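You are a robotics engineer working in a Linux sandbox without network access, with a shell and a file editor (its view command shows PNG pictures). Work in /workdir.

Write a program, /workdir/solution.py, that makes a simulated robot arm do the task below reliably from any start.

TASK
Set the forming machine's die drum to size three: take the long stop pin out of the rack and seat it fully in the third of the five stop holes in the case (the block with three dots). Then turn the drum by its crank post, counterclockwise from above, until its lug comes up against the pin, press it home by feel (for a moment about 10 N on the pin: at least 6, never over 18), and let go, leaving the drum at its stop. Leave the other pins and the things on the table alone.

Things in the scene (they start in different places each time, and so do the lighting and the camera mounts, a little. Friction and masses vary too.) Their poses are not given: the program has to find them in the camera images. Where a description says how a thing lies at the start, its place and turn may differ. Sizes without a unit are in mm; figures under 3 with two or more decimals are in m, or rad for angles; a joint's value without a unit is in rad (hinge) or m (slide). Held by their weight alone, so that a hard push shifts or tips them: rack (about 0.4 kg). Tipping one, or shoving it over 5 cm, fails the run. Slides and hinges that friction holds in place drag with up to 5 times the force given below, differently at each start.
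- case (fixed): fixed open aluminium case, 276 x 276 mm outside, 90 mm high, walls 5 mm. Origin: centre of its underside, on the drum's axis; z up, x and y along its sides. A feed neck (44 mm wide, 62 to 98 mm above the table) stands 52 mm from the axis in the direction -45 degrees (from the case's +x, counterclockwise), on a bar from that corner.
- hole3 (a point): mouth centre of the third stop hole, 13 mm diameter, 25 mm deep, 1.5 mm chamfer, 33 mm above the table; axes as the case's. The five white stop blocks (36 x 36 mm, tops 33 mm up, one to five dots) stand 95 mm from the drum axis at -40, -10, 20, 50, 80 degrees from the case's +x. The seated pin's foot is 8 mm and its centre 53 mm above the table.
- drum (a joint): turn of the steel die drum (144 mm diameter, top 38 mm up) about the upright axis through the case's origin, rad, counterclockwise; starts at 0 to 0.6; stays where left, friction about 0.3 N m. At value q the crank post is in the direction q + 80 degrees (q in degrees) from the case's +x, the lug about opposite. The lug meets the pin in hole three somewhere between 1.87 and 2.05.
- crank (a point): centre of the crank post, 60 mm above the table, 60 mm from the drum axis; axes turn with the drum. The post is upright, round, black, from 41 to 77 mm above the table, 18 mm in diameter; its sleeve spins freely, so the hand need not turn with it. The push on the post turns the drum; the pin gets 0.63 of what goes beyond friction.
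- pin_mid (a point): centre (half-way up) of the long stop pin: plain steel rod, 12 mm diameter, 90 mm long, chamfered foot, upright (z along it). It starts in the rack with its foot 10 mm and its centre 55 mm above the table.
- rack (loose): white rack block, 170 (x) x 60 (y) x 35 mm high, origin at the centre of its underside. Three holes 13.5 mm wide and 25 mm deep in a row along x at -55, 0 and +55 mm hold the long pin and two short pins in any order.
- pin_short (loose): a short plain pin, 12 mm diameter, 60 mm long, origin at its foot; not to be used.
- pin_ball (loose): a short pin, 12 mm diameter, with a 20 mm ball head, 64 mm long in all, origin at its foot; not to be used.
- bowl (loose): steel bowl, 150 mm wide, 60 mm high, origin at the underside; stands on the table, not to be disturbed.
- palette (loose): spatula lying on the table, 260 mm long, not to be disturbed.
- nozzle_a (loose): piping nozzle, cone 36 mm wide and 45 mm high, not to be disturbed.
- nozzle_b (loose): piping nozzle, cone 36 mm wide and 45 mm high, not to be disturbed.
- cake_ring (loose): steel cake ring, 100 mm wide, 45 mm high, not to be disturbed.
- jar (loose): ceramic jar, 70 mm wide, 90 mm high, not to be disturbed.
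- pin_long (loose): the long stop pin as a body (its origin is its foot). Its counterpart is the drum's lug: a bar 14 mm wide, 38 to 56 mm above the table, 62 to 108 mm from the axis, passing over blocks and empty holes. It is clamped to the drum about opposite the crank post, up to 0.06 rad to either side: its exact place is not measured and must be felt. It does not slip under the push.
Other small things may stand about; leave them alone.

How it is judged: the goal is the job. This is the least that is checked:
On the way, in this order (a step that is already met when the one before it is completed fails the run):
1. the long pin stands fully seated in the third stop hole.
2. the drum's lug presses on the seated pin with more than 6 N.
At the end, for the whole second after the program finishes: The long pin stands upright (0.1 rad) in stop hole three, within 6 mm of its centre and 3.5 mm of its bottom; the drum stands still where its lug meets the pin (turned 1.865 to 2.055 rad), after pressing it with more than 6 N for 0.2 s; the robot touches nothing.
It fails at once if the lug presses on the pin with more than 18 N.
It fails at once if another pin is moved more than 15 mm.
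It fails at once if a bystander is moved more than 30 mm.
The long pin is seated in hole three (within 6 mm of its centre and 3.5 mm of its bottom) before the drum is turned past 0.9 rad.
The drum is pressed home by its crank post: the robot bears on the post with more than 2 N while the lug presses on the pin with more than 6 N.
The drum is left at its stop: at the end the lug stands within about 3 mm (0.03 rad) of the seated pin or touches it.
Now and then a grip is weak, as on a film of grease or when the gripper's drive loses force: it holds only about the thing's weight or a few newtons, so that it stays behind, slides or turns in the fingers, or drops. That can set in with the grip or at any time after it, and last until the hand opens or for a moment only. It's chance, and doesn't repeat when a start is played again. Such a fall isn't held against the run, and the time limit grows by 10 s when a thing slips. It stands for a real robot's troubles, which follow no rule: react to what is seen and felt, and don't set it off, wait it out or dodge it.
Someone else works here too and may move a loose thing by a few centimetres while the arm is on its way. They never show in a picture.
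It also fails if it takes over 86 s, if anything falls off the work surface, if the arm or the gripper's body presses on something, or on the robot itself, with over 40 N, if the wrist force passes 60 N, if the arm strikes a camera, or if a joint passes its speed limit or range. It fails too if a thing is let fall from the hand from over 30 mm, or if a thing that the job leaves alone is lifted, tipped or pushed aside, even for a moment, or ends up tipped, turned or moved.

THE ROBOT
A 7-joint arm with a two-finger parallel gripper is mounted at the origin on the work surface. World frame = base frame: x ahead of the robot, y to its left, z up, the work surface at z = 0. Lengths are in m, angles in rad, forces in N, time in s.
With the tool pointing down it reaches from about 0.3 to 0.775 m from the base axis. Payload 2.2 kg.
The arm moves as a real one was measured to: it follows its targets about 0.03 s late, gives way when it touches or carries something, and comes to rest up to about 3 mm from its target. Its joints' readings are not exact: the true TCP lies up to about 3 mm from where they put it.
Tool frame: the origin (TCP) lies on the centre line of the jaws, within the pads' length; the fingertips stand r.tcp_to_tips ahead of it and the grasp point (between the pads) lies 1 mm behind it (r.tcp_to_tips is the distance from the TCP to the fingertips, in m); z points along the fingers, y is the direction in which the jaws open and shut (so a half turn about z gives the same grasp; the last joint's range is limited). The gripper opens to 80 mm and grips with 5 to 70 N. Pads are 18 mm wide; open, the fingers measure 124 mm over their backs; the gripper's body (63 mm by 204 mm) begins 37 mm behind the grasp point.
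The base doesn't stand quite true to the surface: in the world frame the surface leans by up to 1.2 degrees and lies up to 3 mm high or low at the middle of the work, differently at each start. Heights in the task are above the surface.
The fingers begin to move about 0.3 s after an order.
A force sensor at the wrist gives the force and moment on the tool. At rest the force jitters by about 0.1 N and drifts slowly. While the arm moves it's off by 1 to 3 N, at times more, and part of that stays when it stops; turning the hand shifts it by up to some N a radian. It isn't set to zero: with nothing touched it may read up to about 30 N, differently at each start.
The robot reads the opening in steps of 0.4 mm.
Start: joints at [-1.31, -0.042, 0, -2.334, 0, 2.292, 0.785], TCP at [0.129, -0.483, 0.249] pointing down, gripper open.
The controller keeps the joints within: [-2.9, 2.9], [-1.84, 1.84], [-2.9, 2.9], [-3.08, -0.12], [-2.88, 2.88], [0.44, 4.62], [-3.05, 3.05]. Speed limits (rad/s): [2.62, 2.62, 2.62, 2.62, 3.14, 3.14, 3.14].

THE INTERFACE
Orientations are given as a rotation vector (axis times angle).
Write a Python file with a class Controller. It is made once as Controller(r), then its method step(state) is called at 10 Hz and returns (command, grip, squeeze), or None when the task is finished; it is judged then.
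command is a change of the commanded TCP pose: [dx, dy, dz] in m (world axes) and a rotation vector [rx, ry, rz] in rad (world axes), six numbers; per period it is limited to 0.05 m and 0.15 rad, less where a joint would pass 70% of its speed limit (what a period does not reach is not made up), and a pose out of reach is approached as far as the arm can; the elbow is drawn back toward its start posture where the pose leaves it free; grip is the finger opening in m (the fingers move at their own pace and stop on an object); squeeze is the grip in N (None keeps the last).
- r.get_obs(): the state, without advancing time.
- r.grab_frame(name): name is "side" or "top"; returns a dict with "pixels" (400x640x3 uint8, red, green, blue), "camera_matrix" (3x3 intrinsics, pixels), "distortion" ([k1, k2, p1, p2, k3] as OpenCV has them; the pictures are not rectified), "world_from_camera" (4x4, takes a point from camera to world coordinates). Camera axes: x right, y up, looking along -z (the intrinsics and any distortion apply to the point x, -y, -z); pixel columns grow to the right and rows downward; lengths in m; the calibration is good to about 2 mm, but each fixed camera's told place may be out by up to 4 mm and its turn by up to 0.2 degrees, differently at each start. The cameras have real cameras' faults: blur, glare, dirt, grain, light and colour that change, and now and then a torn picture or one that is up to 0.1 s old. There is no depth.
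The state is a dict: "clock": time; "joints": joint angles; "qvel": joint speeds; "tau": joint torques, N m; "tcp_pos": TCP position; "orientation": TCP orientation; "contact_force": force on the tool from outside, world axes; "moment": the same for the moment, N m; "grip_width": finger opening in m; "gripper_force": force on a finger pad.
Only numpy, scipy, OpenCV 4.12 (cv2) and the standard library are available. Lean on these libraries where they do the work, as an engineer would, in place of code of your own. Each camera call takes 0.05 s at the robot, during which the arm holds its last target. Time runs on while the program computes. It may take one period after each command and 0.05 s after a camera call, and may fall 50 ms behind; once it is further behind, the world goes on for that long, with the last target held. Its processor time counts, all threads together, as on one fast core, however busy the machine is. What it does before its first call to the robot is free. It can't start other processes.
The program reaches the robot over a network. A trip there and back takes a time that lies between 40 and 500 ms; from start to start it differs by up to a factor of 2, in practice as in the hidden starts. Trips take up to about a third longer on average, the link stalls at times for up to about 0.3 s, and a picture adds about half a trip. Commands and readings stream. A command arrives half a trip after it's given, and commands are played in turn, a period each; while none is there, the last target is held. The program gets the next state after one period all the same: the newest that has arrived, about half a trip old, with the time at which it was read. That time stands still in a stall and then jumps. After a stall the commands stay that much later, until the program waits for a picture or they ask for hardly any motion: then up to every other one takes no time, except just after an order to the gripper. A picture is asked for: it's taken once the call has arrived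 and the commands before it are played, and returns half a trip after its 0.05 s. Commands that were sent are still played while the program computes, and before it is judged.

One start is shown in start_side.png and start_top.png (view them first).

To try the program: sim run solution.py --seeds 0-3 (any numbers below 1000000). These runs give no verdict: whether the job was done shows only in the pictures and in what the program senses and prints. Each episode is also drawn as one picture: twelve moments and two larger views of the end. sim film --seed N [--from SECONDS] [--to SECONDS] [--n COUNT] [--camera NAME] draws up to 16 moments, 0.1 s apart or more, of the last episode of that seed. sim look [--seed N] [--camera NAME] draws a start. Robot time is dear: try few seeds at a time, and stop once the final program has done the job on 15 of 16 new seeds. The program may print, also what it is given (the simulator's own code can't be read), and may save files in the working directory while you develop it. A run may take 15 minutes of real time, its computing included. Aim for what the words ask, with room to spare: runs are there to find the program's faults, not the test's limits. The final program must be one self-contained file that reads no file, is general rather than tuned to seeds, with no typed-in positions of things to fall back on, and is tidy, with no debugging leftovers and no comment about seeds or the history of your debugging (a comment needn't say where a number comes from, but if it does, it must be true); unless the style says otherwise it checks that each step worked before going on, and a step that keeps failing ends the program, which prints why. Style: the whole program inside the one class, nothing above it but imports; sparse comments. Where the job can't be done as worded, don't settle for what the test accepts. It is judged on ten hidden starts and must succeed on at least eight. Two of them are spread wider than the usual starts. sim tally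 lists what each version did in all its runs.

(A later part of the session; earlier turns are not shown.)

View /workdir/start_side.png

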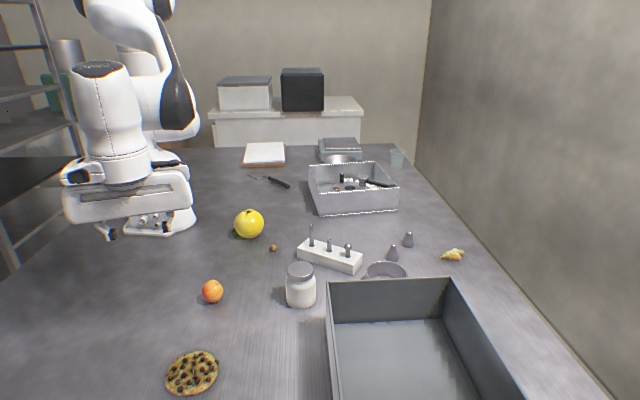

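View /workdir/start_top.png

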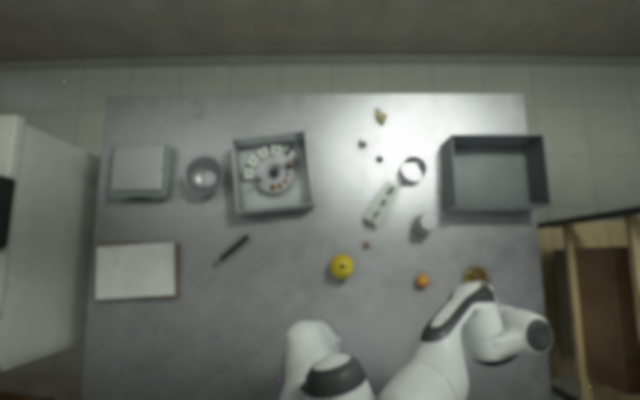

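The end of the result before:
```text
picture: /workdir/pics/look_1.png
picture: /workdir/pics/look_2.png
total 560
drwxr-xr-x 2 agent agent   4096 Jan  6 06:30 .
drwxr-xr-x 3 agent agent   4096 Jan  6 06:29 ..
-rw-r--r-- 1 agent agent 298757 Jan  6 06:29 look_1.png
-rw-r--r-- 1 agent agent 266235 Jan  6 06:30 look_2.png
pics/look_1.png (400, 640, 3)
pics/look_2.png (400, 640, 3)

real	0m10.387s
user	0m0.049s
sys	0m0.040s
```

```bash
cd /workdir; mkdir -p data dev; cat > dev/capture.py <<'E'
import numpy as np, pickle, time, os
class Controller:
    def __init__(self, r):
        self.r=r
        print([a for a in dir(r) if not a.startswith('_')], r.tcp_to_tips)
        s=r.get_obs(); print(s)
        fr={'side':[], 'top':[]}
        for i in range(3):
            for n in fr:
                fr[n].append(r.grab_frame(n)); print(n, r.get_obs()['clock'])
        k=len(os.listdir('/workdir/data'))
        pickle.dump(fr,open('/workdir/data/cap_%d_%d.pkl'%(time.time()*1000,os.getpid()),'wb'))
        for n in fr: print({k:v for k,v in fr[n][0].items() if k!='pixels'})
    def step(self,s):
        return None
E
time sim run dev/capture.py --seeds 0-1; ls data pics
```

```text
seed 0: ran (2.18 s)
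  peaks (forces smoothed over 0.04 s; joint_speed as a share of its limit): {'wrist_N': 0.06, 'joint_speed': 0.0}
  printed:
    ['Unreachable', 'get_obs', 'grab_frame', 'tcp_to_tips'] 0.008
    {'clock': 0.0, 'joints': array([-1.31010202e+00, -4.19426353e-02,  1.03636086e-04, -2.33599823e+00,
            3.76656548e-05,  2.29215831e+00,  7.85420307e-01]), 'qvel': array([-0.00218994, -0.0001379 , -0.00120757,  0.00077689,  0.00149074,
            0.00333213,  0.00035846]), 'tau': array([ -0.07250365, -27.01893537,  -0.09576736,  21.7758898 ,
             0.47542783,   2.60290919,   0.09467875]), 'tcp_pos': array([ 0.1287342 , -0.48236125,  0.24851781]), 'orientation': array([-2.49045661e+00,  1.91307222e+00,  2.33974403e-03]), 'contact_force': array([ 2.39781621,  4.59772199, -7.70048998]), 'moment': array([ 0.15423576, -0.01043376,  0.03906057]), 'gripper_force': 0.0, 'grip_width': 0.08058}
    side 0.1083
    top 0.25
    side 0.4333
    top 0.5833
    side 0.725
    top 0.8583
    {'camera_matrix': array([[360.225     ,   0.        , 321.23333333],
           [  0.        , 359.85833333, 200.35      ],
           [  0.        ,   0.        ,   1.        ]]), 'distortion': array([-5.334e-02,  6.130e-02,  9.000e-05,  2.300e-04, -2.032e-02]), 'world_from_camera': array([[ 0.99927249,  0.00742505, -0.03740802,  0.44470364],
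           [-0.03704758,  0.4218369 , -0.90591451, -1.07663616],
           [ 0.00905362,  0.90664133,  0.42180509,  0.54992378],
           [ 0.        ,  0.        ,  0.        ,  1.        ]])}
    {'camera_matrix': array([[333.42857143,   0.        , 322.35714286],
           [  0.        , 333.42857143, 208.07142857],
           [  0.        ,   0.        ,   1.        ]]), 'distortion': array([-0.0317,  0.    ,  0.    ,  0.    ,  0.    ]), 'world_from_camera': array([[-0.00590165,  0.9892355 , -0.14621319,  0.31004341],
           [-0.99994022, -0.00718392, -0.00824336, -0.05506751],
           [-0.00920501,  0.1461558 ,  0.98921876,  1.24110817],
           [ 0.        ,  0.        ,  0.        ,  1.        ]])}
seed 1: ran (2.09 s)
  peaks (forces smoothed over 0.04 s; joint_speed as a share of its limit): {'wrist_N': 0.04, 'joint_speed': 0.0}
  printed:
    ['Unreachable', 'get_obs', 'grab_frame', 'tcp_to_tips'] 0.008
    {'clock': 0.0, 'joints': array([-1.31009981e+00, -4.19355363e-02,  1.04212718e-04, -2.33599762e+00,
            3.65674905e-05,  2.29216386e+00,  7.85416448e-01]), 'qvel': array([-0.00182311, -0.00019559,  0.00253143,  0.00218078,  0.00143887,
            0.00173879,  0.0008699 ]), 'tau': array([  0.44064447, -27.1823202 ,   0.43313847,  21.70218391,
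             0.47346108,   2.59261679,   0.09484208]), 'tcp_pos': array([ 0.12873565, -0.48236172,  0.24851501]), 'orientation': array([-2.49046375e+00,  1.91306310e+00,  2.34172142e-03]), 'contact_force': array([ 0.68167085, -4.39090038, -1.98588479]), 'moment': array([ 0.01534748, -0.01616915,  0.01722391]), 'gripper_force': 0.0, 'grip_width': 0.08058}
    side 0.1
    top 0.2333
    side 0.3667
    top 0.5
    side 0.6333
    top 0.7667
    {'camera_matrix': array([[360.225     ,   0.        , 321.23333333],
           [  0.        , 359.85833333, 200.35      ],
           [  0.        ,   0.        ,   1.        ]]), 'distortion': array([-5.334e-02,  6.130e-02,  9.000e-05,  2.300e-04, -2.032e-02]), 'world_from_camera': array([[ 0.99783138,  0.05974285, -0.02762848,  0.4535306 ],
           [-0.05132578,  0.4434231 , -0.89484167, -1.05528395],
           [-0.04120928,  0.89431915,  0.44552783,  0.57444757],
           [ 0.        ,  0.        ,  0.        ,  1.        ]])}
    {'camera_matrix': array([[333.42857143,   0.        , 322.35714286],
           [  0.        , 333.42857143, 208.07142857],
           [  0.        ,   0.        ,   1.        ]]), 'distortion': array([-0.0317,  0.    ,  0.    ,  0.    ,  0.    ]), 'world_from_camera': array([[-2.00586449e-02,  9.90174424e-01, -1.38391693e-01,
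             3.15500394e-01],
           [-9.99798041e-01, -2.00366799e-02,  1.55201464e-03,
            -3.00489308e-02],
           [-1.23614484e-03,  1.38394874e-01,  9.90376358e-01,
             1.26390403e+00],
           [ 0.00000000e+00,  0.00000000e+00,  0.00000000e+00,
             1.00000000e+00]])}
2 run
data:
cap_1799217056478_1024.pkl
cap_1799217064079_1025.pkl

pics:
look_1.png
look_2.png

real	0m45.161s
user	0m0.020s
sys	0m0.021s
```

```bash
cd /workdir; sed -i 's/^        print(\[a.*$//; s/; print(s)//; s/; print(n, r.get_obs()\[.clock.\])//; s/^        for n in fr: print.*$/        print(r.get_obs()["clock"], os.getpid())/' dev/capture.py; time sim run dev/capture.py --seeds 2-19 | grep -v peaks | paste - - - ; ls data
```

```text
seed 2: ran (2.04 s)	  printed:	    0.7167 1657
seed 3: ran (2.14 s, 0.16 s of it while the program computed)	  printed:	    0.825 1661
seed 4: ran (1.98 s)	  printed:	    0.6583 1659
seed 5: ran (2.2 s, 0.11 s of it while the program computed)	  printed:	    0.875 1660
seed 6: ran (2.06 s)	  printed:	    0.7333 2417
seed 7: ran (2.03 s)	  printed:	    0.7083 2876
seed 8: ran (1.98 s)	  printed:	    0.6583 2879
seed 9: ran (2.13 s, 0.11 s of it while the program computed)	  printed:	    0.8 2882
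seed 10: ran (2.13 s, 0.11 s of it while the program computed)	  printed:	    0.8083 3167
seed 11: ran (2.37 s, 0.39 s of it while the program computed)	  printed:	    1.05 4008
seed 12: ran (1.99 s)	  printed:	    0.675 4011
seed 13: ran (1.97 s)	  printed:	    0.6583 4014
seed 14: ran (3.21 s, 1.1 s of it while the program computed)	  printed:	    1.8833 4402
seed 15: ran (2.17 s)	  printed:	    0.8417 5140
seed 16: ran (2.18 s, 0.07 s of it while the program computed)	  printed:	    0.85 5144
seed 17: ran (2.25 s, 0.12 s of it while the program computed)	  printed:	    0.925 5158
seed 18: ran (2.02 s)	  printed:	    0.7 5601
seed 19: ran (2.17 s)	  printed:	    0.8333 6356
18 run		
cap_1799217056478_1024.pkl
cap_1799217064079_1025.pkl
cap_1799217094306_1657.pkl
cap_1799217099513_1659.pkl
cap_1799217099779_1660.pkl
cap_1799217100141_1661.pkl
cap_1799217108782_2417.pkl
cap_1799217117781_2879.pkl
cap_1799217118441_2876.pkl
cap_1799217118573_2882.pkl
cap_1799217140600_3167.pkl
cap_1799217151504_4008.pkl
cap_1799217151758_4011.pkl
cap_1799217153204_4014.pkl
cap_1799217165447_4402.pkl
cap_1799217180555_5140.pkl
cap_1799217183521_5158.pkl
cap_1799217183737_5144.pkl
cap_1799217192739_5601.pkl
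cap_1799217201522_6356.pkl

real	2m14.330s
user	0m0.053s
sys	0m0.040s
```

```bash
cd /workdir/data; i=0; for p in 1024 1025 1657 1661 1659 1660 2417 2876 2879 2882 3167 4008 4011 4014 4402 5140 5144 5158 5601 6356; do mv cap_*_$p.pkl s$i.pkl; i=$((i+1)); done; cd ..; python3 -c "
import cv2,pickle,numpy as np
for n in ['top','side']:
  ims=[]
  for i in range(20):
    f=pickle.load(open(f'data/s{i}.pkl','rb'))[n][0]['pixels'][:,:,::-1]
    f=f[60:300,140:540] if n=='top' else f[110:350,180:580]
    f=f.copy();cv2.putText(f,str(i),(5,20),0,.7,(0,0,255),2);ims.append(f)
  cv2.imwrite(f'/tmp/{n}.png',cv2.vconcat([cv2.hconcat(ims[i*4:i*4+4]) for i in range(5)]))"
```

View /tmp/top.png

View /tmp/side.png

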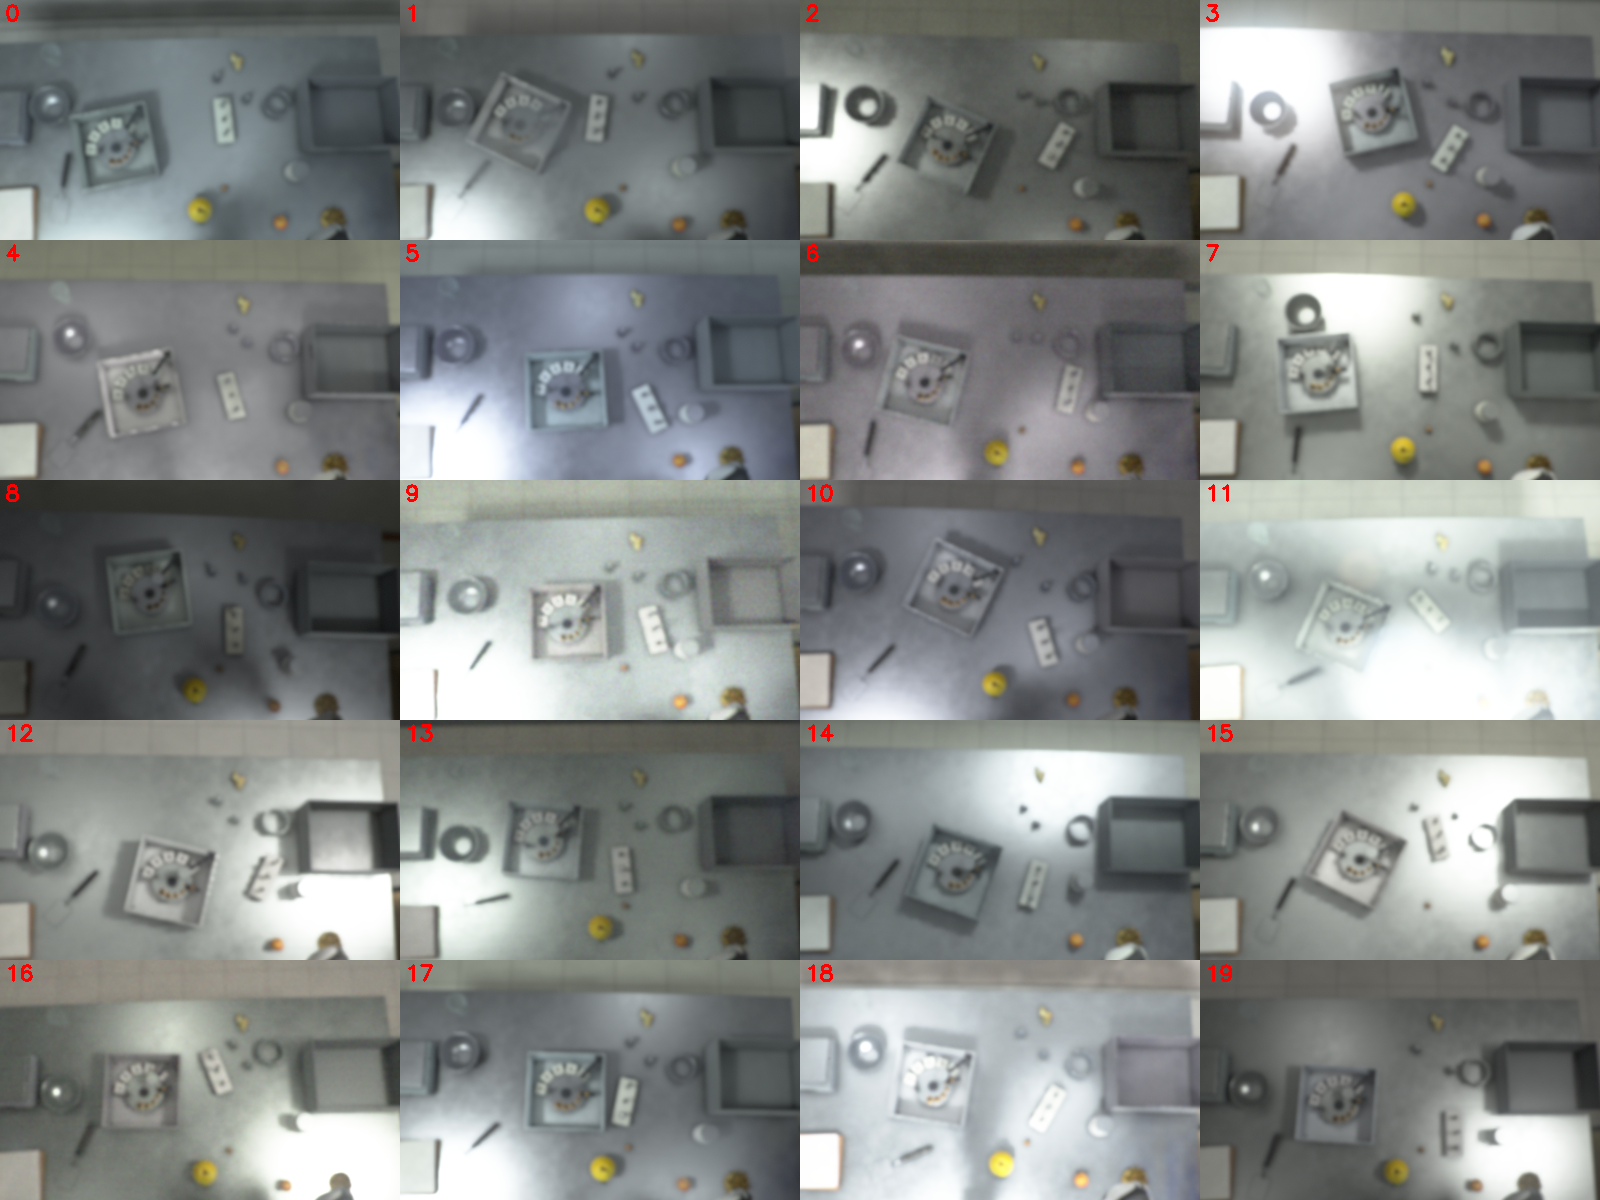

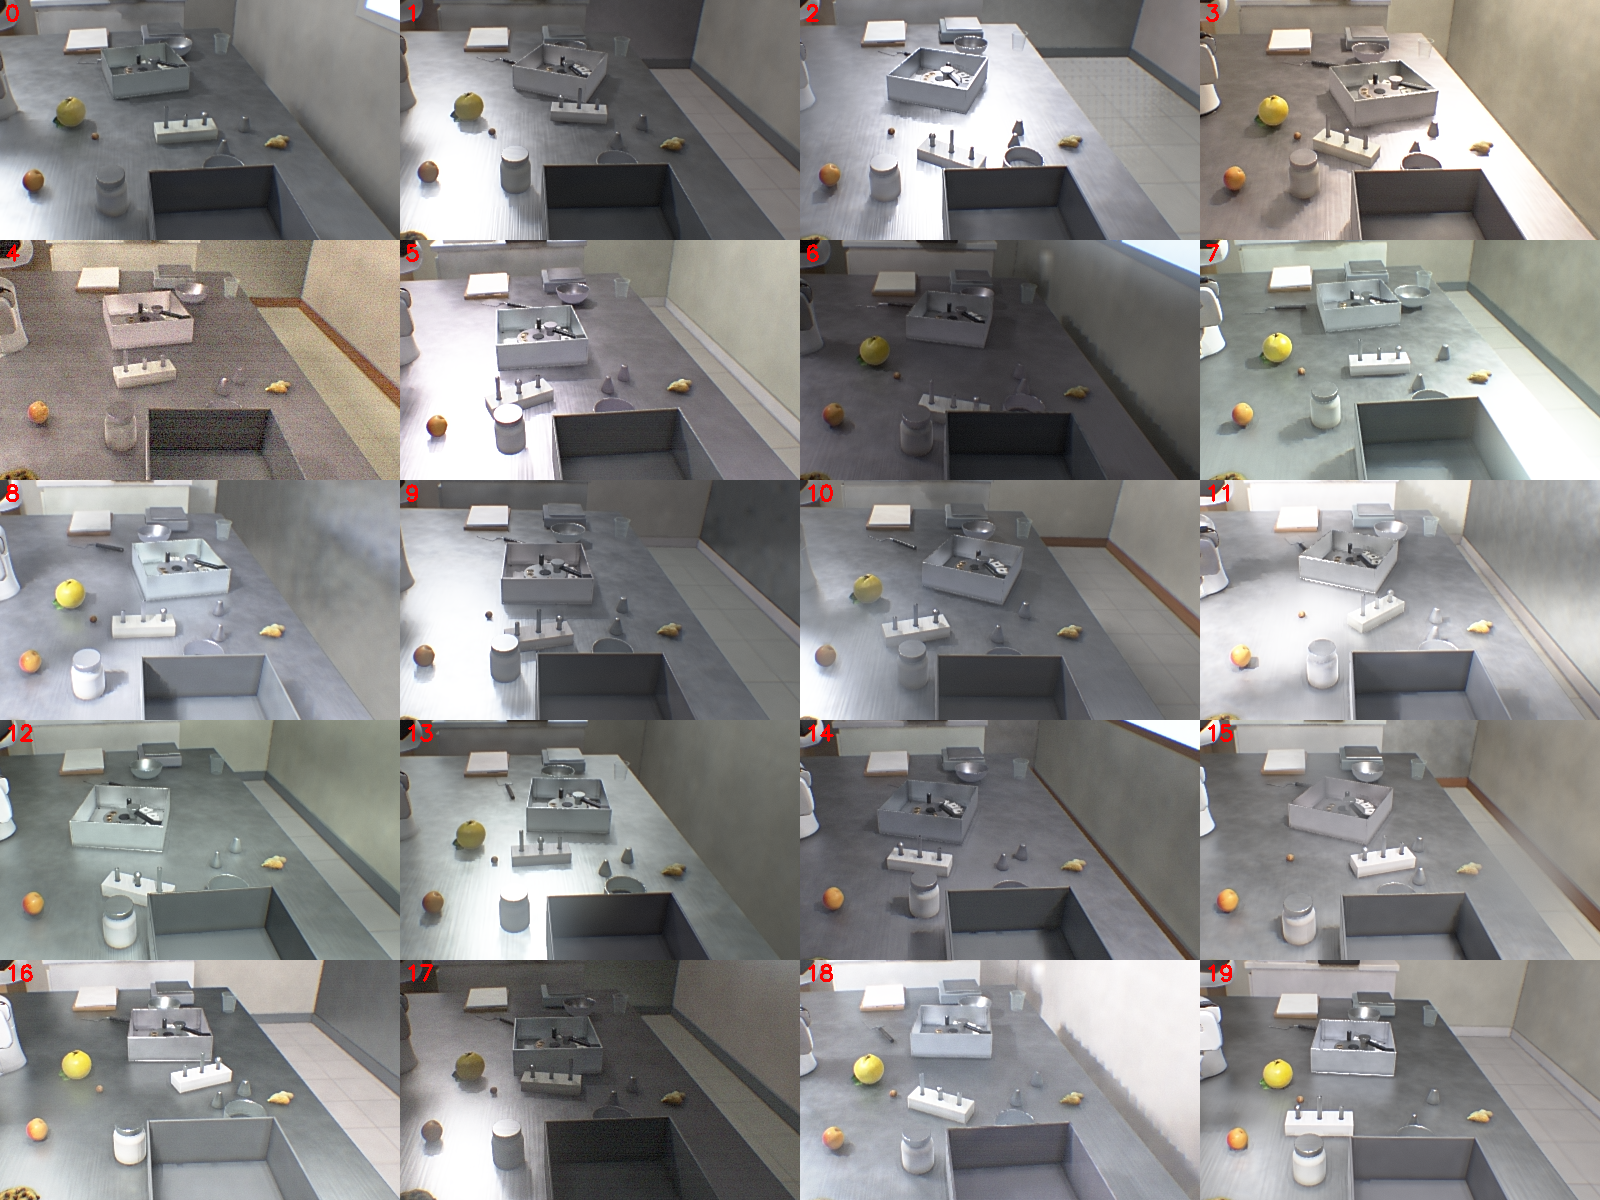

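```bash
cd /workdir; python3 -c "
import cv2,pickle,numpy as np
ims=[]
for i,(u,v),(a,b) in [(5,(320,200),(305,210)),(12,(300,205),(308,220)),(2,(315,190),(288,205))]:
  d=pickle.load(open(f'data/s{i}.pkl','rb'))
  s=np.mean([f['pixels'] for f in d['side']],0).astype(np.uint8)[:,:,::-1]
  t=np.mean([f['pixels'] for f in d['top']],0).astype(np.uint8)[:,:,::-1]
  ims.append(cv2.hconcat([cv2.resize(s[v-45:v+55,u-65:u+65],None,fx=6,fy=6,interpolation=cv2.INTER_CUBIC),cv2.resize(t[b-50:b+50,a-60:a+60],None,fx=6,fy=6,interpolation=cv2.INTER_CUBIC)]))
cv2.imwrite('/tmp/z.png',cv2.vconcat(ims))"; sim look --seed 1 --camera foo
```

View /tmp/z.png

```text
refused: cameras: side, top
```

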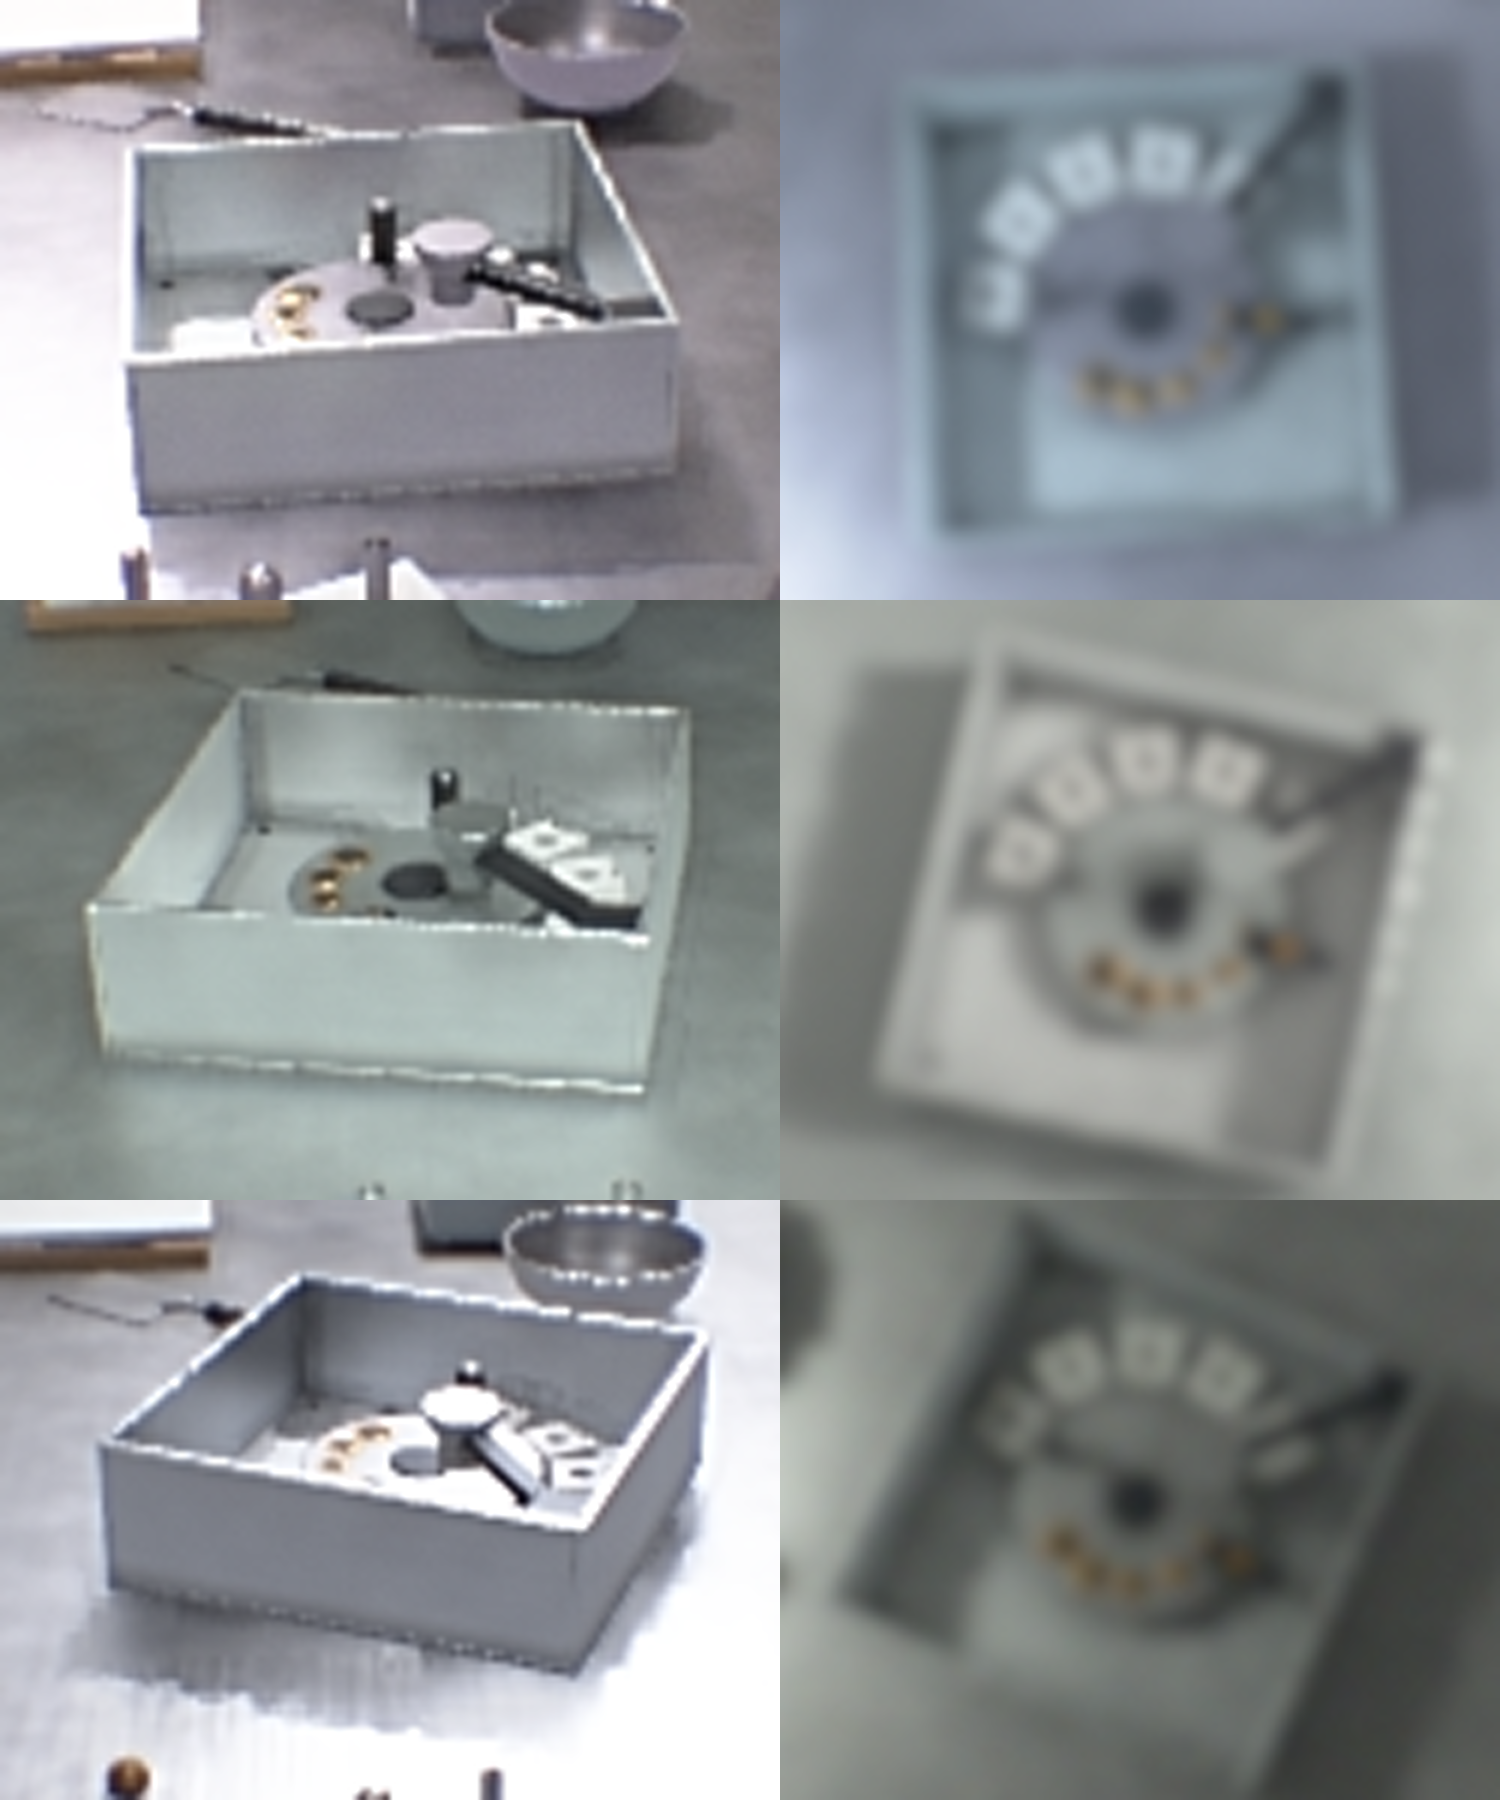

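```bash
cd /workdir; cat > dev/vis.py <<'E'
import cv2
import numpy as np
from scipy.spatial.transform import Rotation


class Vision:
    CELL = 0.004
    GRID_X = np.arange(0.15, 0.92, CELL)
    GRID_Y = np.arange(-0.62, 0.62, CELL)
    TOP_BLUR = 1.7
    RACK_HOLES = (-0.055, 0.0, 0.055)

    # ---- pictures

    @staticmethod
    def make_view(name, frames):
        grey = np.median([f["pixels"].astype(np.float32).mean(2) for f in frames], axis=0)
        f = frames[0]
        pose = np.asarray(f["world_from_camera"], float)
        rot = np.diag([1.0, -1.0, -1.0]) @ pose[:3, :3].T
        return dict(name=name, image=np.log(grey + 25).astype(np.float32), eye=pose[:3, 3],
                    rvec=cv2.Rodrigues(rot)[0], tvec=-rot @ pose[:3, 3],
                    K=np.asarray(f["camera_matrix"], float), dist=np.asarray(f["distortion"], float))

    @staticmethod
    def project(view, points):
        points = np.asarray(points, float)
        px = cv2.projectPoints(points.reshape(-1, 3), view["rvec"], view["tvec"], view["K"], view["dist"])[0]
        return px.reshape(points.shape[:-1] + (2,))

    @staticmethod
    def blur(image, sigma):
        return cv2.GaussianBlur(image, (0, 0), sigma)

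    def plan_view(self, view, z):
        x, y = np.meshgrid(self.GRID_X, self.GRID_Y)
        px = self.project(view, np.dstack([x, y, np.full_like(x, z)])).astype(np.float32)
        return cv2.remap(view["image"], px, None, cv2.INTER_LINEAR, borderMode=cv2.BORDER_REPLICATE)

    @staticmethod
    def polar(radius, angle):
        return radius * np.array([np.cos(angle), np.sin(angle)])

    @staticmethod
    def rectangle(centre, length, width, angle=0.0):
        c, s = np.cos(angle), np.sin(angle)
        return np.array([[-1, -1], [1, -1], [1, 1], [-1, 1]]) * [length / 2, width / 2] @ [[c, s], [-s, c]] + centre

    @staticmethod
    def circle(centre, radius, n=14):
        a = np.arange(n) * 2 * np.pi / n
        return np.c_[np.cos(a), np.sin(a)] * radius + centre

    @staticmethod
    def level(outline, z):
        return np.c_[outline, np.full(len(outline), z)]

    def prism(self, outline, z0, z1):
        return np.vstack([self.level(outline, z0), self.level(outline, z1)])

    def walls(self, outline, z0, z1, eye, inner=False):
        for k, (a, b) in enumerate(zip(outline, np.roll(outline, -1, 0))):
            outward = np.array([b[1] - a[1], a[0] - b[0]])
            if (outward @ (eye[:2] - a) > 0) != inner:
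                yield k, self.prism(np.array([a, b]), z0, z1)

    def case_model(self, eye, turn):
        outer, inner = self.rectangle(0, .276, .276), self.rectangle(0, .266, .266)
        parts = [("floor", self.level(inner, .004))]
        parts += [(f"in{k}", p) for k, p in self.walls(inner, .004, .09, eye, True)]
        for k, a in enumerate(np.radians([-40, -10, 20, 50, 80])):
            c = self.polar(.095, a)
            parts += [("block side", self.prism(self.rectangle(c, .036, .036, a), .004, .033)),
                      (f"block{k}", self.level(self.rectangle(c, .036, .036, a), .033)),
                      ("hole", self.level(self.circle(c, .008), .033))]
        drum = self.circle(0, .072, 28)
        post = turn + np.radians(80)
        neck = self.polar(.052, -np.pi / 4)
        parts += [("drum side", self.prism(drum, .01, .038)), ("drum", self.level(drum, .038)),
                  ("hub", self.level(self.circle(0, .018), .04)),
                  ("lug", self.prism(self.rectangle(self.polar(-.085, post), .046, .014, post), .038, .056)),
                  ("post", self.prism(self.circle(self.polar(.06, post), .009), .041, .077)),
                  ("bar", self.prism(self.rectangle(self.polar(.125, -np.pi / 4), .11, .016, -np.pi / 4), .074, .086)),
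                  ("neck side", self.prism(self.circle(neck, .016), .062, .098)),
                  ("neck", self.level(self.circle(neck, .022), .098))]
        parts += [(f"out{k}", p) for k, p in self.walls(outer, 0, .09, eye)]
        parts += [(f"rim{k}", self.level(np.array([outer[k - 1], outer[k], inner[k], inner[k - 1]]), .09))
                  for k in range(4)]
        return parts

    def rack_model(self, eye, tops):
        outline = self.rectangle(0, .17, .06)
        parts = [(f"side{k}", p) for k, p in self.walls(outline, 0, .035, eye)]
        parts.append(("top", self.level(outline, .035)))
        for k, x in enumerate(self.RACK_HOLES):
            parts.append(("hole", self.level(self.circle([x, 0], .007), .035)))
            if tops[k]:
                parts.append((f"pin{k}", self.prism(self.circle([x, 0], .006), .036, tops[k])))
        return parts

    @staticmethod
    def frame_of(pose):
        return (Rotation.from_rotvec([pose[4], pose[5], 0]) * Rotation.from_rotvec([0, 0, pose[3]])).as_matrix()

    def outlines(self, view, model, pose, eye):
        parts = model(eye, pose)
        points = np.vstack([p for _, p in parts]) @ self.frame_of(pose).T + pose[:3]
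        px = np.split(self.project(view, points), np.cumsum([len(p) for _, p in parts])[:-1])
        return [name for name, _ in parts], px

    @staticmethod
    def paint(polygons, shades, corner, size, zoom=6):
        canvas = np.zeros((size[1] * zoom, size[0] * zoom), np.asarray(shades).dtype)
        for px, shade in zip(polygons, shades):
            hull = cv2.convexHull(np.round(((px - corner + 0.5) * zoom - 0.5) * 16).astype(np.int32))
            cv2.fillConvexPoly(canvas, hull, float(shade), cv2.LINE_8, 4)
        return canvas

    def compare(self, view, model, pose, steps, soft):
        """Fits a shade to each face of the model; returns the misfit and its slopes in the pose."""
        eye = self.frame_of(pose).T @ (view["eye"] - pose[:3])
        names, polygons = self.outlines(view, model, pose, eye)
        every = np.vstack(polygons)
        corner = np.clip(every.min(0) - 8, 0, [620, 380]).astype(int)
        size = np.clip(every.max(0) + 9, corner + 20, [640, 400]).astype(int) - corner
        lens = self.TOP_BLUR if view["name"] == "top" else 0.5

        def band(image, sigma):
            return (self.blur(image, sigma) - self.blur(image, np.hypot(sigma, 3.0))).ravel()

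        def shrink(canvas):
            return cv2.resize(canvas, tuple(size), interpolation=cv2.INTER_AREA).astype(np.float32)

        faces, index = np.unique(names, return_inverse=True)
        labels = self.paint(polygons, (index + 1).astype(np.uint8), corner, size)
        near = cv2.dilate(shrink(labels), np.ones((7, 7))).ravel() > 0
        sigma = np.hypot(soft, lens)
        basis = np.array([band(shrink(cv2.compare(labels, k + 1, cv2.CMP_EQ)) / 255, sigma)[near]
                          for k in range(len(faces))], float).T
        seen = band(view["image"][corner[1]:corner[1] + size[1], corner[0]:corner[0] + size[0]], soft)[near]
        weight = np.ones(len(seen))
        for _ in range(3):
            weighted = basis.T * weight
            solver = np.linalg.solve(weighted @ basis + 1e-3 * np.eye(len(faces)), weighted)
            shades = solver @ seen
            misfit = seen - basis @ shades
            scale = 1.5 * np.median(np.abs(misfit)) + 1e-3
            weight = 1 / (1 + (misfit / (2 * scale)) ** 2)
        slopes = np.zeros((len(seen), len(pose)))
        for k in np.flatnonzero(steps):
            step = np.eye(len(pose))[k] * steps[k]
            a, b = (shrink(self.paint(self.outlines(view, model, pose + s, eye)[1],
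                                      shades[index].astype(np.float32), corner, size)) for s in (step, -step))
            slopes[:, k] = band(a - b, sigma)[near] / (2 * steps[k])
        slopes -= basis @ (solver @ slopes)
        gain = np.sqrt(weight) / (scale * 3 * sigma)
        return dict(misfit=misfit * gain, slopes=slopes * gain[:, None], shades=dict(zip(faces, shades)),
                    quality=1 - np.abs(misfit).sum() / (np.abs(seen).sum() + 1e-9))

    def refine(self, views, model, pose, spread, softs, camera_error=0.002):
        """Gauss-Newton fit of (x, y, z, yaw, lean x, lean y, ...) with a shift allowed for each camera."""
        n = len(pose)
        spread = np.r_[spread, np.full(3 * len(views), camera_error)]
        steps = np.where(spread[:n] > 0, [.0015, .0015, .0015, .015, .015, .015, .04][:n], 0)
        prior = 1 / np.maximum(spread, 1e-6) ** 2
        start = np.r_[pose, np.zeros(3 * len(views))]
        x = start.copy()
        for soft in softs:
            H, g, fits = np.diag(prior), prior * (start - x), []
            for k, view in enumerate(views):
                own = slice(n + 3 * k, n + 3 * k + 3)
                fit = self.compare(view, model, x[:n] + np.r_[x[own], np.zeros(n - 3)], steps, soft)
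                J = np.zeros((len(fit["misfit"]), len(x)))
                J[:, :n], J[:, own] = fit["slopes"], fit["slopes"][:, :3]
                H, g = H + J.T @ J, g + J.T @ fit["misfit"]
                fits.append(fit)
            x += 1.3 * np.linalg.solve(H, g)
        self.dbg = x[n:].reshape(-1, 3)
        return x[:n], [f["quality"] for f in fits]

    def peaks(self, scores, yaws, count):
        best, which = scores.max(0), scores.argmax(0)
        found = []
        for _ in range(count):
            i, j = np.unravel_index(best.argmax(), best.shape)
            found.append((self.GRID_X[j], self.GRID_Y[i], yaws[which[i, j]], best[i, j]))
            cv2.circle(best, (int(j), int(i)), 5, -9.0, -1)
        return found

    def stamp(self, shapes, yaw, half):
        c, s = np.cos(yaw), np.sin(yaw)
        polygons = [p @ [[c, s], [-s, c]] / self.CELL for p, _ in shapes]
        canvas = self.paint(polygons, np.float32([v for _, v in shapes]), -half, (2 * half + 1,) * 2, 3)
        return cv2.resize(canvas, (2 * half + 1,) * 2, interpolation=cv2.INTER_AREA)

    def find_case(self, top, side):
        def band(image, sigma):
            return self.blur(image, sigma) - self.blur(image, 4.0)

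        plan = band(self.plan_view(top, .035), 0.7)
        plan /= np.sqrt(self.blur(plan ** 2, 8)) + 0.005
        shapes = [(self.rectangle(self.polar(.095, a), .036, .036, a), 1) for a in np.radians([-10, 20, 50, 80])]
        shapes += [(self.circle(self.polar(.095, a), .008), -.3) for a in np.radians([-10, 20, 50, 80])]
        shapes += [(self.circle(0, .018), -1.3), (self.rectangle(self.polar(.125, -np.pi / 4), .1, .016, -np.pi / 4), -.6)]
        yaws = np.radians(np.arange(-180, 180, 4))
        scores = []
        for yaw in yaws:
            stamp = band(self.stamp(shapes, yaw, 40), 1.7)
            scores.append(cv2.filter2D(plan, -1, stamp / np.linalg.norm(stamp), borderType=cv2.BORDER_CONSTANT))
        x, y, yaw, score = self.peaks(np.array(scores), yaws, 1)[0]
        self.dbg2 = [round(float(p[3]),1) for p in self.peaks(np.array(scores), yaws, 2)], np.round([x,y,np.degrees(yaw)],3)
        model = lambda eye, pose: self.case_model(eye, pose[6])
        pose = np.array([x, y, 0, yaw, 0, 0, 0.3])
        pose, _ = self.refine([top, side], model, pose, [.02, .02, .004, .1, 0, 0, 0], [2.0, 1.5])
        turns = np.arange(0, 0.7, 0.1)
        match = [sum(self.compare(v, model, np.r_[pose[:6], q], np.zeros(7), 1.0)["quality"] for v in (top, side))
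                 for q in turns]
        pose[6] = turns[np.argmax(match)]
        return self.refine([top, side], model, pose, [.02, .02, .004, .1, .008, .008, .1], [1.2, 1.0, 0.8, 0.8])

    def edge_field(self, image, sigma, floor):
        smooth = self.blur(image, sigma)
        gx, gy = cv2.Sobel(smooth, -1, 1, 0) / 8, cv2.Sobel(smooth, -1, 0, 1) / 8
        power = gx * gx + gy * gy + floor ** 2
        return (gx * gx - gy * gy) / power, 2 * gx * gy / power

    def rack_guesses(self, views, case, count):
        fields, spots = 0, 0
        for view in views:
            plan = self.plan_view(view, .035 + case[2])
            fields = fields + np.array(self.edge_field(plan, 0.8, 0.02))
            spots = spots + np.tanh((self.blur(plan, 4.0) - self.blur(plan, 1.2)) / 0.08)
        yaws = np.radians(np.arange(-90, 90, 4))
        scores = []
        for yaw in yaws:
            edges = np.array(self.edge_field(self.stamp([(self.rectangle(0, .17, .06), 1)], yaw, 27), 0.8, 0.2))
            edges /= np.hypot(*edges).sum()
            pins = self.stamp([(self.circle([x, 0], .006), 1) for x in self.RACK_HOLES], yaw, 27)
            body = self.stamp([(self.rectangle(0, .16, .05), 1)], yaw, 27)
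            scores.append(sum(cv2.filter2D(f, -1, e, borderType=cv2.BORDER_CONSTANT) for f, e in zip(fields, edges))
                          + 0.5 * cv2.filter2D(spots, -1, pins / pins.sum() - body / body.sum()))
        scores = np.array(scores)
        x, y = np.meshgrid(self.GRID_X - case[0], self.GRID_Y - case[1])
        local = np.dstack([x, y]) @ self.frame_of(case)[:2, :2]
        scores[:, np.abs(local).max(2) < .16] = -9
        return self.peaks(scores, yaws, count)
E
cat > dev/t1.py <<'E'
import sys,pickle,time; sys.path.insert(0,'dev')
from vis import *
cv2.setNumThreads(1)
np.set_printoptions(precision=3,suppress=True,linewidth=200)
V=Vision(); out=[]
for i in range(20):
    d=pickle.load(open(f'data/s{i}.pkl','rb'))
    top,side=V.make_view('top',d['top']),V.make_view('side',d['side'])
    t=time.process_time(); case,q=V.find_case(top,side); t1=time.process_time()
    print(i,case[:3]*1000,np.degrees(case[3:6]),round(case[6],2),np.array(q),V.dbg.ravel()*1000,V.dbg2,round(t1-t,2))
    print('    rack',np.array(V.rack_guesses([top,side],case,3)).ravel(),round(time.process_time()-t1,2))
    print('    side',np.array(V.rack_guesses([side],case,2)).ravel())
E
OMP_NUM_THREADS=1 python3 dev/t1.py
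```

```text
0 [496.635 219.466  -6.26 ] [10.326  0.04   1.477] 0.18 [0.405 0.324] [-2.018 -1.294  0.266  2.038  1.325 -1.198] ([32.2, 17.4], array([ 0.494,  0.216, 12.   ])) 8.07
    rack [ 0.598 -0.192  0.035  2.647  0.55  -0.196  0.035  1.696  0.65  -0.188  0.105  1.417] 3.97
    side [ 0.598 -0.196  0.035  1.501  0.546 -0.196  0.035  0.862]
1 [574.601 187.766   3.098] [-25.769   0.762   0.631] 0.49 [0.485 0.321] [ 2.737 -0.638  0.608 -2.743  0.625 -0.264] ([23.7, 20.1], array([  0.578,   0.184, -24.   ])) 9.26
    rack [ 0.602 -0.1   -0.105  2.684  0.55  -0.096 -0.105  1.669  0.654 -0.108 -0.105  1.546] 3.98
    side [ 0.598 -0.104 -0.175  1.475  0.55  -0.096 -0.105  0.934]
2 [497.011  87.606   1.283] [-22.723   0.745  -0.246] 0.03 [0.351 0.442] [ 1.714 -0.453  0.754 -1.715  0.487 -0.581] ([33.0, 18.3], array([  0.502,   0.084, -20.   ])) 8.01
    rack [ 0.506 -0.328 -0.524  2.153  0.462 -0.304 -0.524  1.325  0.55  -0.352 -0.524  1.202] 2.86
    side [ 0.506 -0.336 -0.524  1.006  0.65   0.488  1.361  0.892]
3 [602.543  27.951  -3.623] [15.037 -0.01  -1.278] 0.06 [0.327 0.356] [-1.058 -1.905  0.245  1.076  1.933 -0.977] ([26.5, 19.8], array([ 0.602,  0.028, 16.   ])) 8.71
    rack [ 0.474 -0.268 -0.524  2.763  0.43  -0.244 -0.524  1.727  0.518 -0.296 -0.593  1.422] 3.57
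    side [ 0.474 -0.268 -0.524  1.307  0.43  -0.244 -0.524  0.833]
4 [469.363 125.793   0.546] [12.058 -0.915  0.822] 0.23 [0.448 0.546] [ 0.19  -2.783  0.164 -0.21   2.791 -0.266] ([25.4, 16.7], array([ 0.474,  0.12 , 16.   ])) 9.47
    rack [ 0.466 -0.204  0.244  2.599  0.418 -0.216  0.244  1.556  0.518 -0.192  0.244  1.381] 3.94
    side [ 0.466 -0.204  0.244  1.467  0.418 -0.216  0.244  0.898]
5 [464.833  19.099   1.792] [3.035 0.755 0.194] 0.01 [0.41  0.296] [ 0.115  0.739  0.198 -0.113 -0.722 -0.008] ([33.9, 19.6], array([0.466, 0.02 , 4.   ])) 10.13
    rack [ 0.402 -0.292  0.384  2.038  0.446 -0.272  0.454  1.327  0.27   0.508  0.035  1.021] 3.92
    side [ 0.402 -0.3    0.454  0.998  0.326  0.364 -0.593  0.765]
6 [511.441 170.787   0.731] [-12.837  -0.16    0.966] 0.57 [0.416 0.431] [-0.759 -2.859 -0.99   0.757  2.872  0.61 ] ([28.1, 17.1], array([  0.514,   0.168, -12.   ])) 8.77
    rack [ 0.494 -0.364 -0.314  1.627  0.27   0.496  0.035  1.056  0.446 -0.352 -0.244  1.055] 3.5
    side [ 0.498 -0.352 -0.035  0.865  0.554 -0.352  0.035  0.624]
7 [530.733 221.965   4.734] [7.006 0.076 0.102] 0.23 [0.297 0.411] [ 0.188 -3.421  0.568 -0.205  3.429 -0.347] ([20.8, 18.5], array([0.534, 0.224, 8.   ])) 4.96
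    rack [ 0.562 -0.188  0.035  2.486  0.51  -0.192  0.035  1.499  0.614 -0.192 -0.035  1.433] 2.41
    side [ 0.562 -0.192  0.035  1.402  0.562 -0.236  0.035  0.757]
8 [614.029  72.572  -2.474] [41.063 -0.357 -0.901] -0.03 [0.156 0.11 ] [ 0.349  2.66   0.238 -0.347 -2.702 -0.55 ] ([19.8, 16.4], array([ 0.614,  0.076, 40.   ])) 6.08
    rack [ 0.486 -0.244  0.035  2.122  0.434 -0.244  0.035  1.166  0.538 -0.244  0.035  1.064] 2.4
    side [ 0.482 -0.244  0.035  1.033  0.362  0.268 -0.524  0.649]
9 [509.207  18.41   -1.162] [ 0.12  -0.703  0.704] 0.41 [0.397 0.283] [ 2.641  1.153  0.655 -2.66  -1.136 -0.813] ([31.8, 18.5], array([0.514, 0.016, 4.   ])) 4.75
    rack [ 0.482 -0.304  0.244  1.973  0.534 -0.292  0.175  1.308  0.43  -0.316  0.244  1.141] 2.44
    side [ 0.478 -0.304  0.244  0.944  0.478 -0.28  -0.105  0.73 ]
10 [606.255  69.036   1.941] [-23.602   0.756   1.526] 0.3 [0.428 0.425] [ 0.201 -4.911 -0.32  -0.209  4.954  0.27 ] ([28.6, 18.5], array([  0.61,   0.06, -20.  ])) 5.57
    rack [ 0.418 -0.272  0.314  2.563  0.466 -0.26   0.244  1.449  0.37  -0.288  0.314  1.435] 2.4
    side [ 0.418 -0.272  0.244  1.312  0.266  0.52   0.035  0.917]
11 [492.176 120.54   -1.058] [-22.889   0.144  -0.266] 0.58 [0.459 0.352] [-0.734 -1.293  0.729  0.738  1.314 -0.974] ([24.1, 15.5], array([  0.49 ,   0.116, -20.   ])) 5.26
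    rack [ 0.558 -0.196  0.663  1.886  0.598 -0.164  0.663  1.204  0.514 -0.228  0.663  1.158] 2.35
    side [ 0.558 -0.196  0.663  1.204  0.598 -0.164  0.663  0.794]
12 [434.113  -4.603  -0.354] [-11.486  -1.083  -0.226] 0.13 [0.378 0.346] [ 2.438 -1.069  0.449 -2.472  1.047 -0.39 ] ([25.9, 16.4], array([  0.438,  -0.004, -12.   ])) 5.03
    rack [ 0.454 -0.348 -0.454  1.638  0.406 -0.328 -0.454  1.176  0.562 -0.504  0.035  0.981] 2.39
    side [ 0.454 -0.348 -0.384  0.936  0.406 -0.324 -0.454  0.738]
13 [582.663 109.498   2.472] [-5.015  0.427  0.546] 0.59 [0.367 0.363] [ 2.046  1.305  1.356 -2.074 -1.296 -0.851] ([27.4, 16.2], array([0.59 , 0.108, 0.   ])) 4.45
    rack [ 0.474 -0.18   0.105  2.011  0.526 -0.18   0.035  1.178  0.418 -0.184  0.035  1.096] 2.41
    side [ 0.47  -0.184  0.035  0.937  0.414 -0.132 -1.501  0.715]
14 [447.98   60.647  -7.521] [-18.003  -0.923   0.02 ] 0.57 [0.285 0.298] [ 0.659 -5.634 -0.146 -0.671  5.68  -1.295] ([24.7, 18.3], array([  0.45 ,   0.052, -16.   ])) 5.06
    rack [ 0.414 -0.228 -0.244  2.298  0.362 -0.216 -0.244  1.434  0.458 -0.24  -0.244  1.339] 2.33
    side [ 0.414 -0.224 -0.244  1.447  0.458 -0.236 -0.244  0.903]
15 [503.046  75.465  -5.276] [-25.572   0.122   0.961] 0.32 [0.3   0.369] [-0.984 -5.265 -0.014  0.967  5.301 -0.602] ([24.4, 18.8], array([  0.506,   0.068, -24.   ])) 5.37
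    rack [ 0.598 -0.228  0.244  2.047  0.65  -0.216  0.244  1.29   0.55  -0.24   0.244  1.132] 2.41
    side [ 0.598 -0.232  0.244  1.273  0.65  -0.22   0.244  0.808]
16 [561.067 116.447   1.89 ] [-2.1   -0.844 -0.022] 0.38 [0.417 0.434] [-0.059  0.039 -0.461  0.052 -0.045  0.179] ([27.1, 19.8], array([0.566, 0.116, 0.   ])) 4.29
    rack [ 0.638 -0.156  0.314  2.288  0.59  -0.172  0.314  1.531  0.69  -0.136  0.314  1.254] 2.36
    side [ 0.638 -0.152  0.314  1.189  0.59  -0.168  0.314  0.731]
17 [530.764  46.999  -0.411] [-0.472  0.758 -0.122] 0.12 [0.435 0.247] [-1.482  0.27  -0.275  1.48  -0.262  0.341] ([32.5, 18.5], array([0.53 , 0.048, 0.   ])) 4.54
    rack [ 0.506 -0.176 -0.175  2.668  0.458 -0.164 -0.244  1.684  0.558 -0.184 -0.175  1.68 ] 2.36
    side [ 0.506 -0.176 -0.175  1.398  0.558 -0.184 -0.105  0.872]
18 [542.707 166.432   5.958] [-7.333 -0.83  -0.163] 0.57 [0.374 0.427] [ 0.493 -2.605 -1.091 -0.495  2.612  1.092] ([26.6, 16.4], array([ 0.546,  0.164, -4.   ])) 4.45
    rack [ 0.47  -0.264 -0.524  2.04   0.426 -0.24  -0.524  1.184  0.518 -0.292 -0.524  1.139] 2.37
    side [ 0.47  -0.268 -0.524  1.371  0.426 -0.24  -0.524  0.755]
19 [505.808 117.396   0.142] [-3.159  0.345 -0.639] 0.51 [0.389 0.517] [ 1.038 -0.282 -0.145 -1.051  0.3   -0.025] ([26.4, 17.5], array([0.51 , 0.116, 0.   ])) 4.75
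    rack [ 0.402 -0.316  0.035  2.013  0.454 -0.316  0.035  1.266  0.35  -0.316 -0.035  1.136] 2.49
    side [ 0.402 -0.32   0.035  1.311  0.454 -0.316  0.035  0.717]
```

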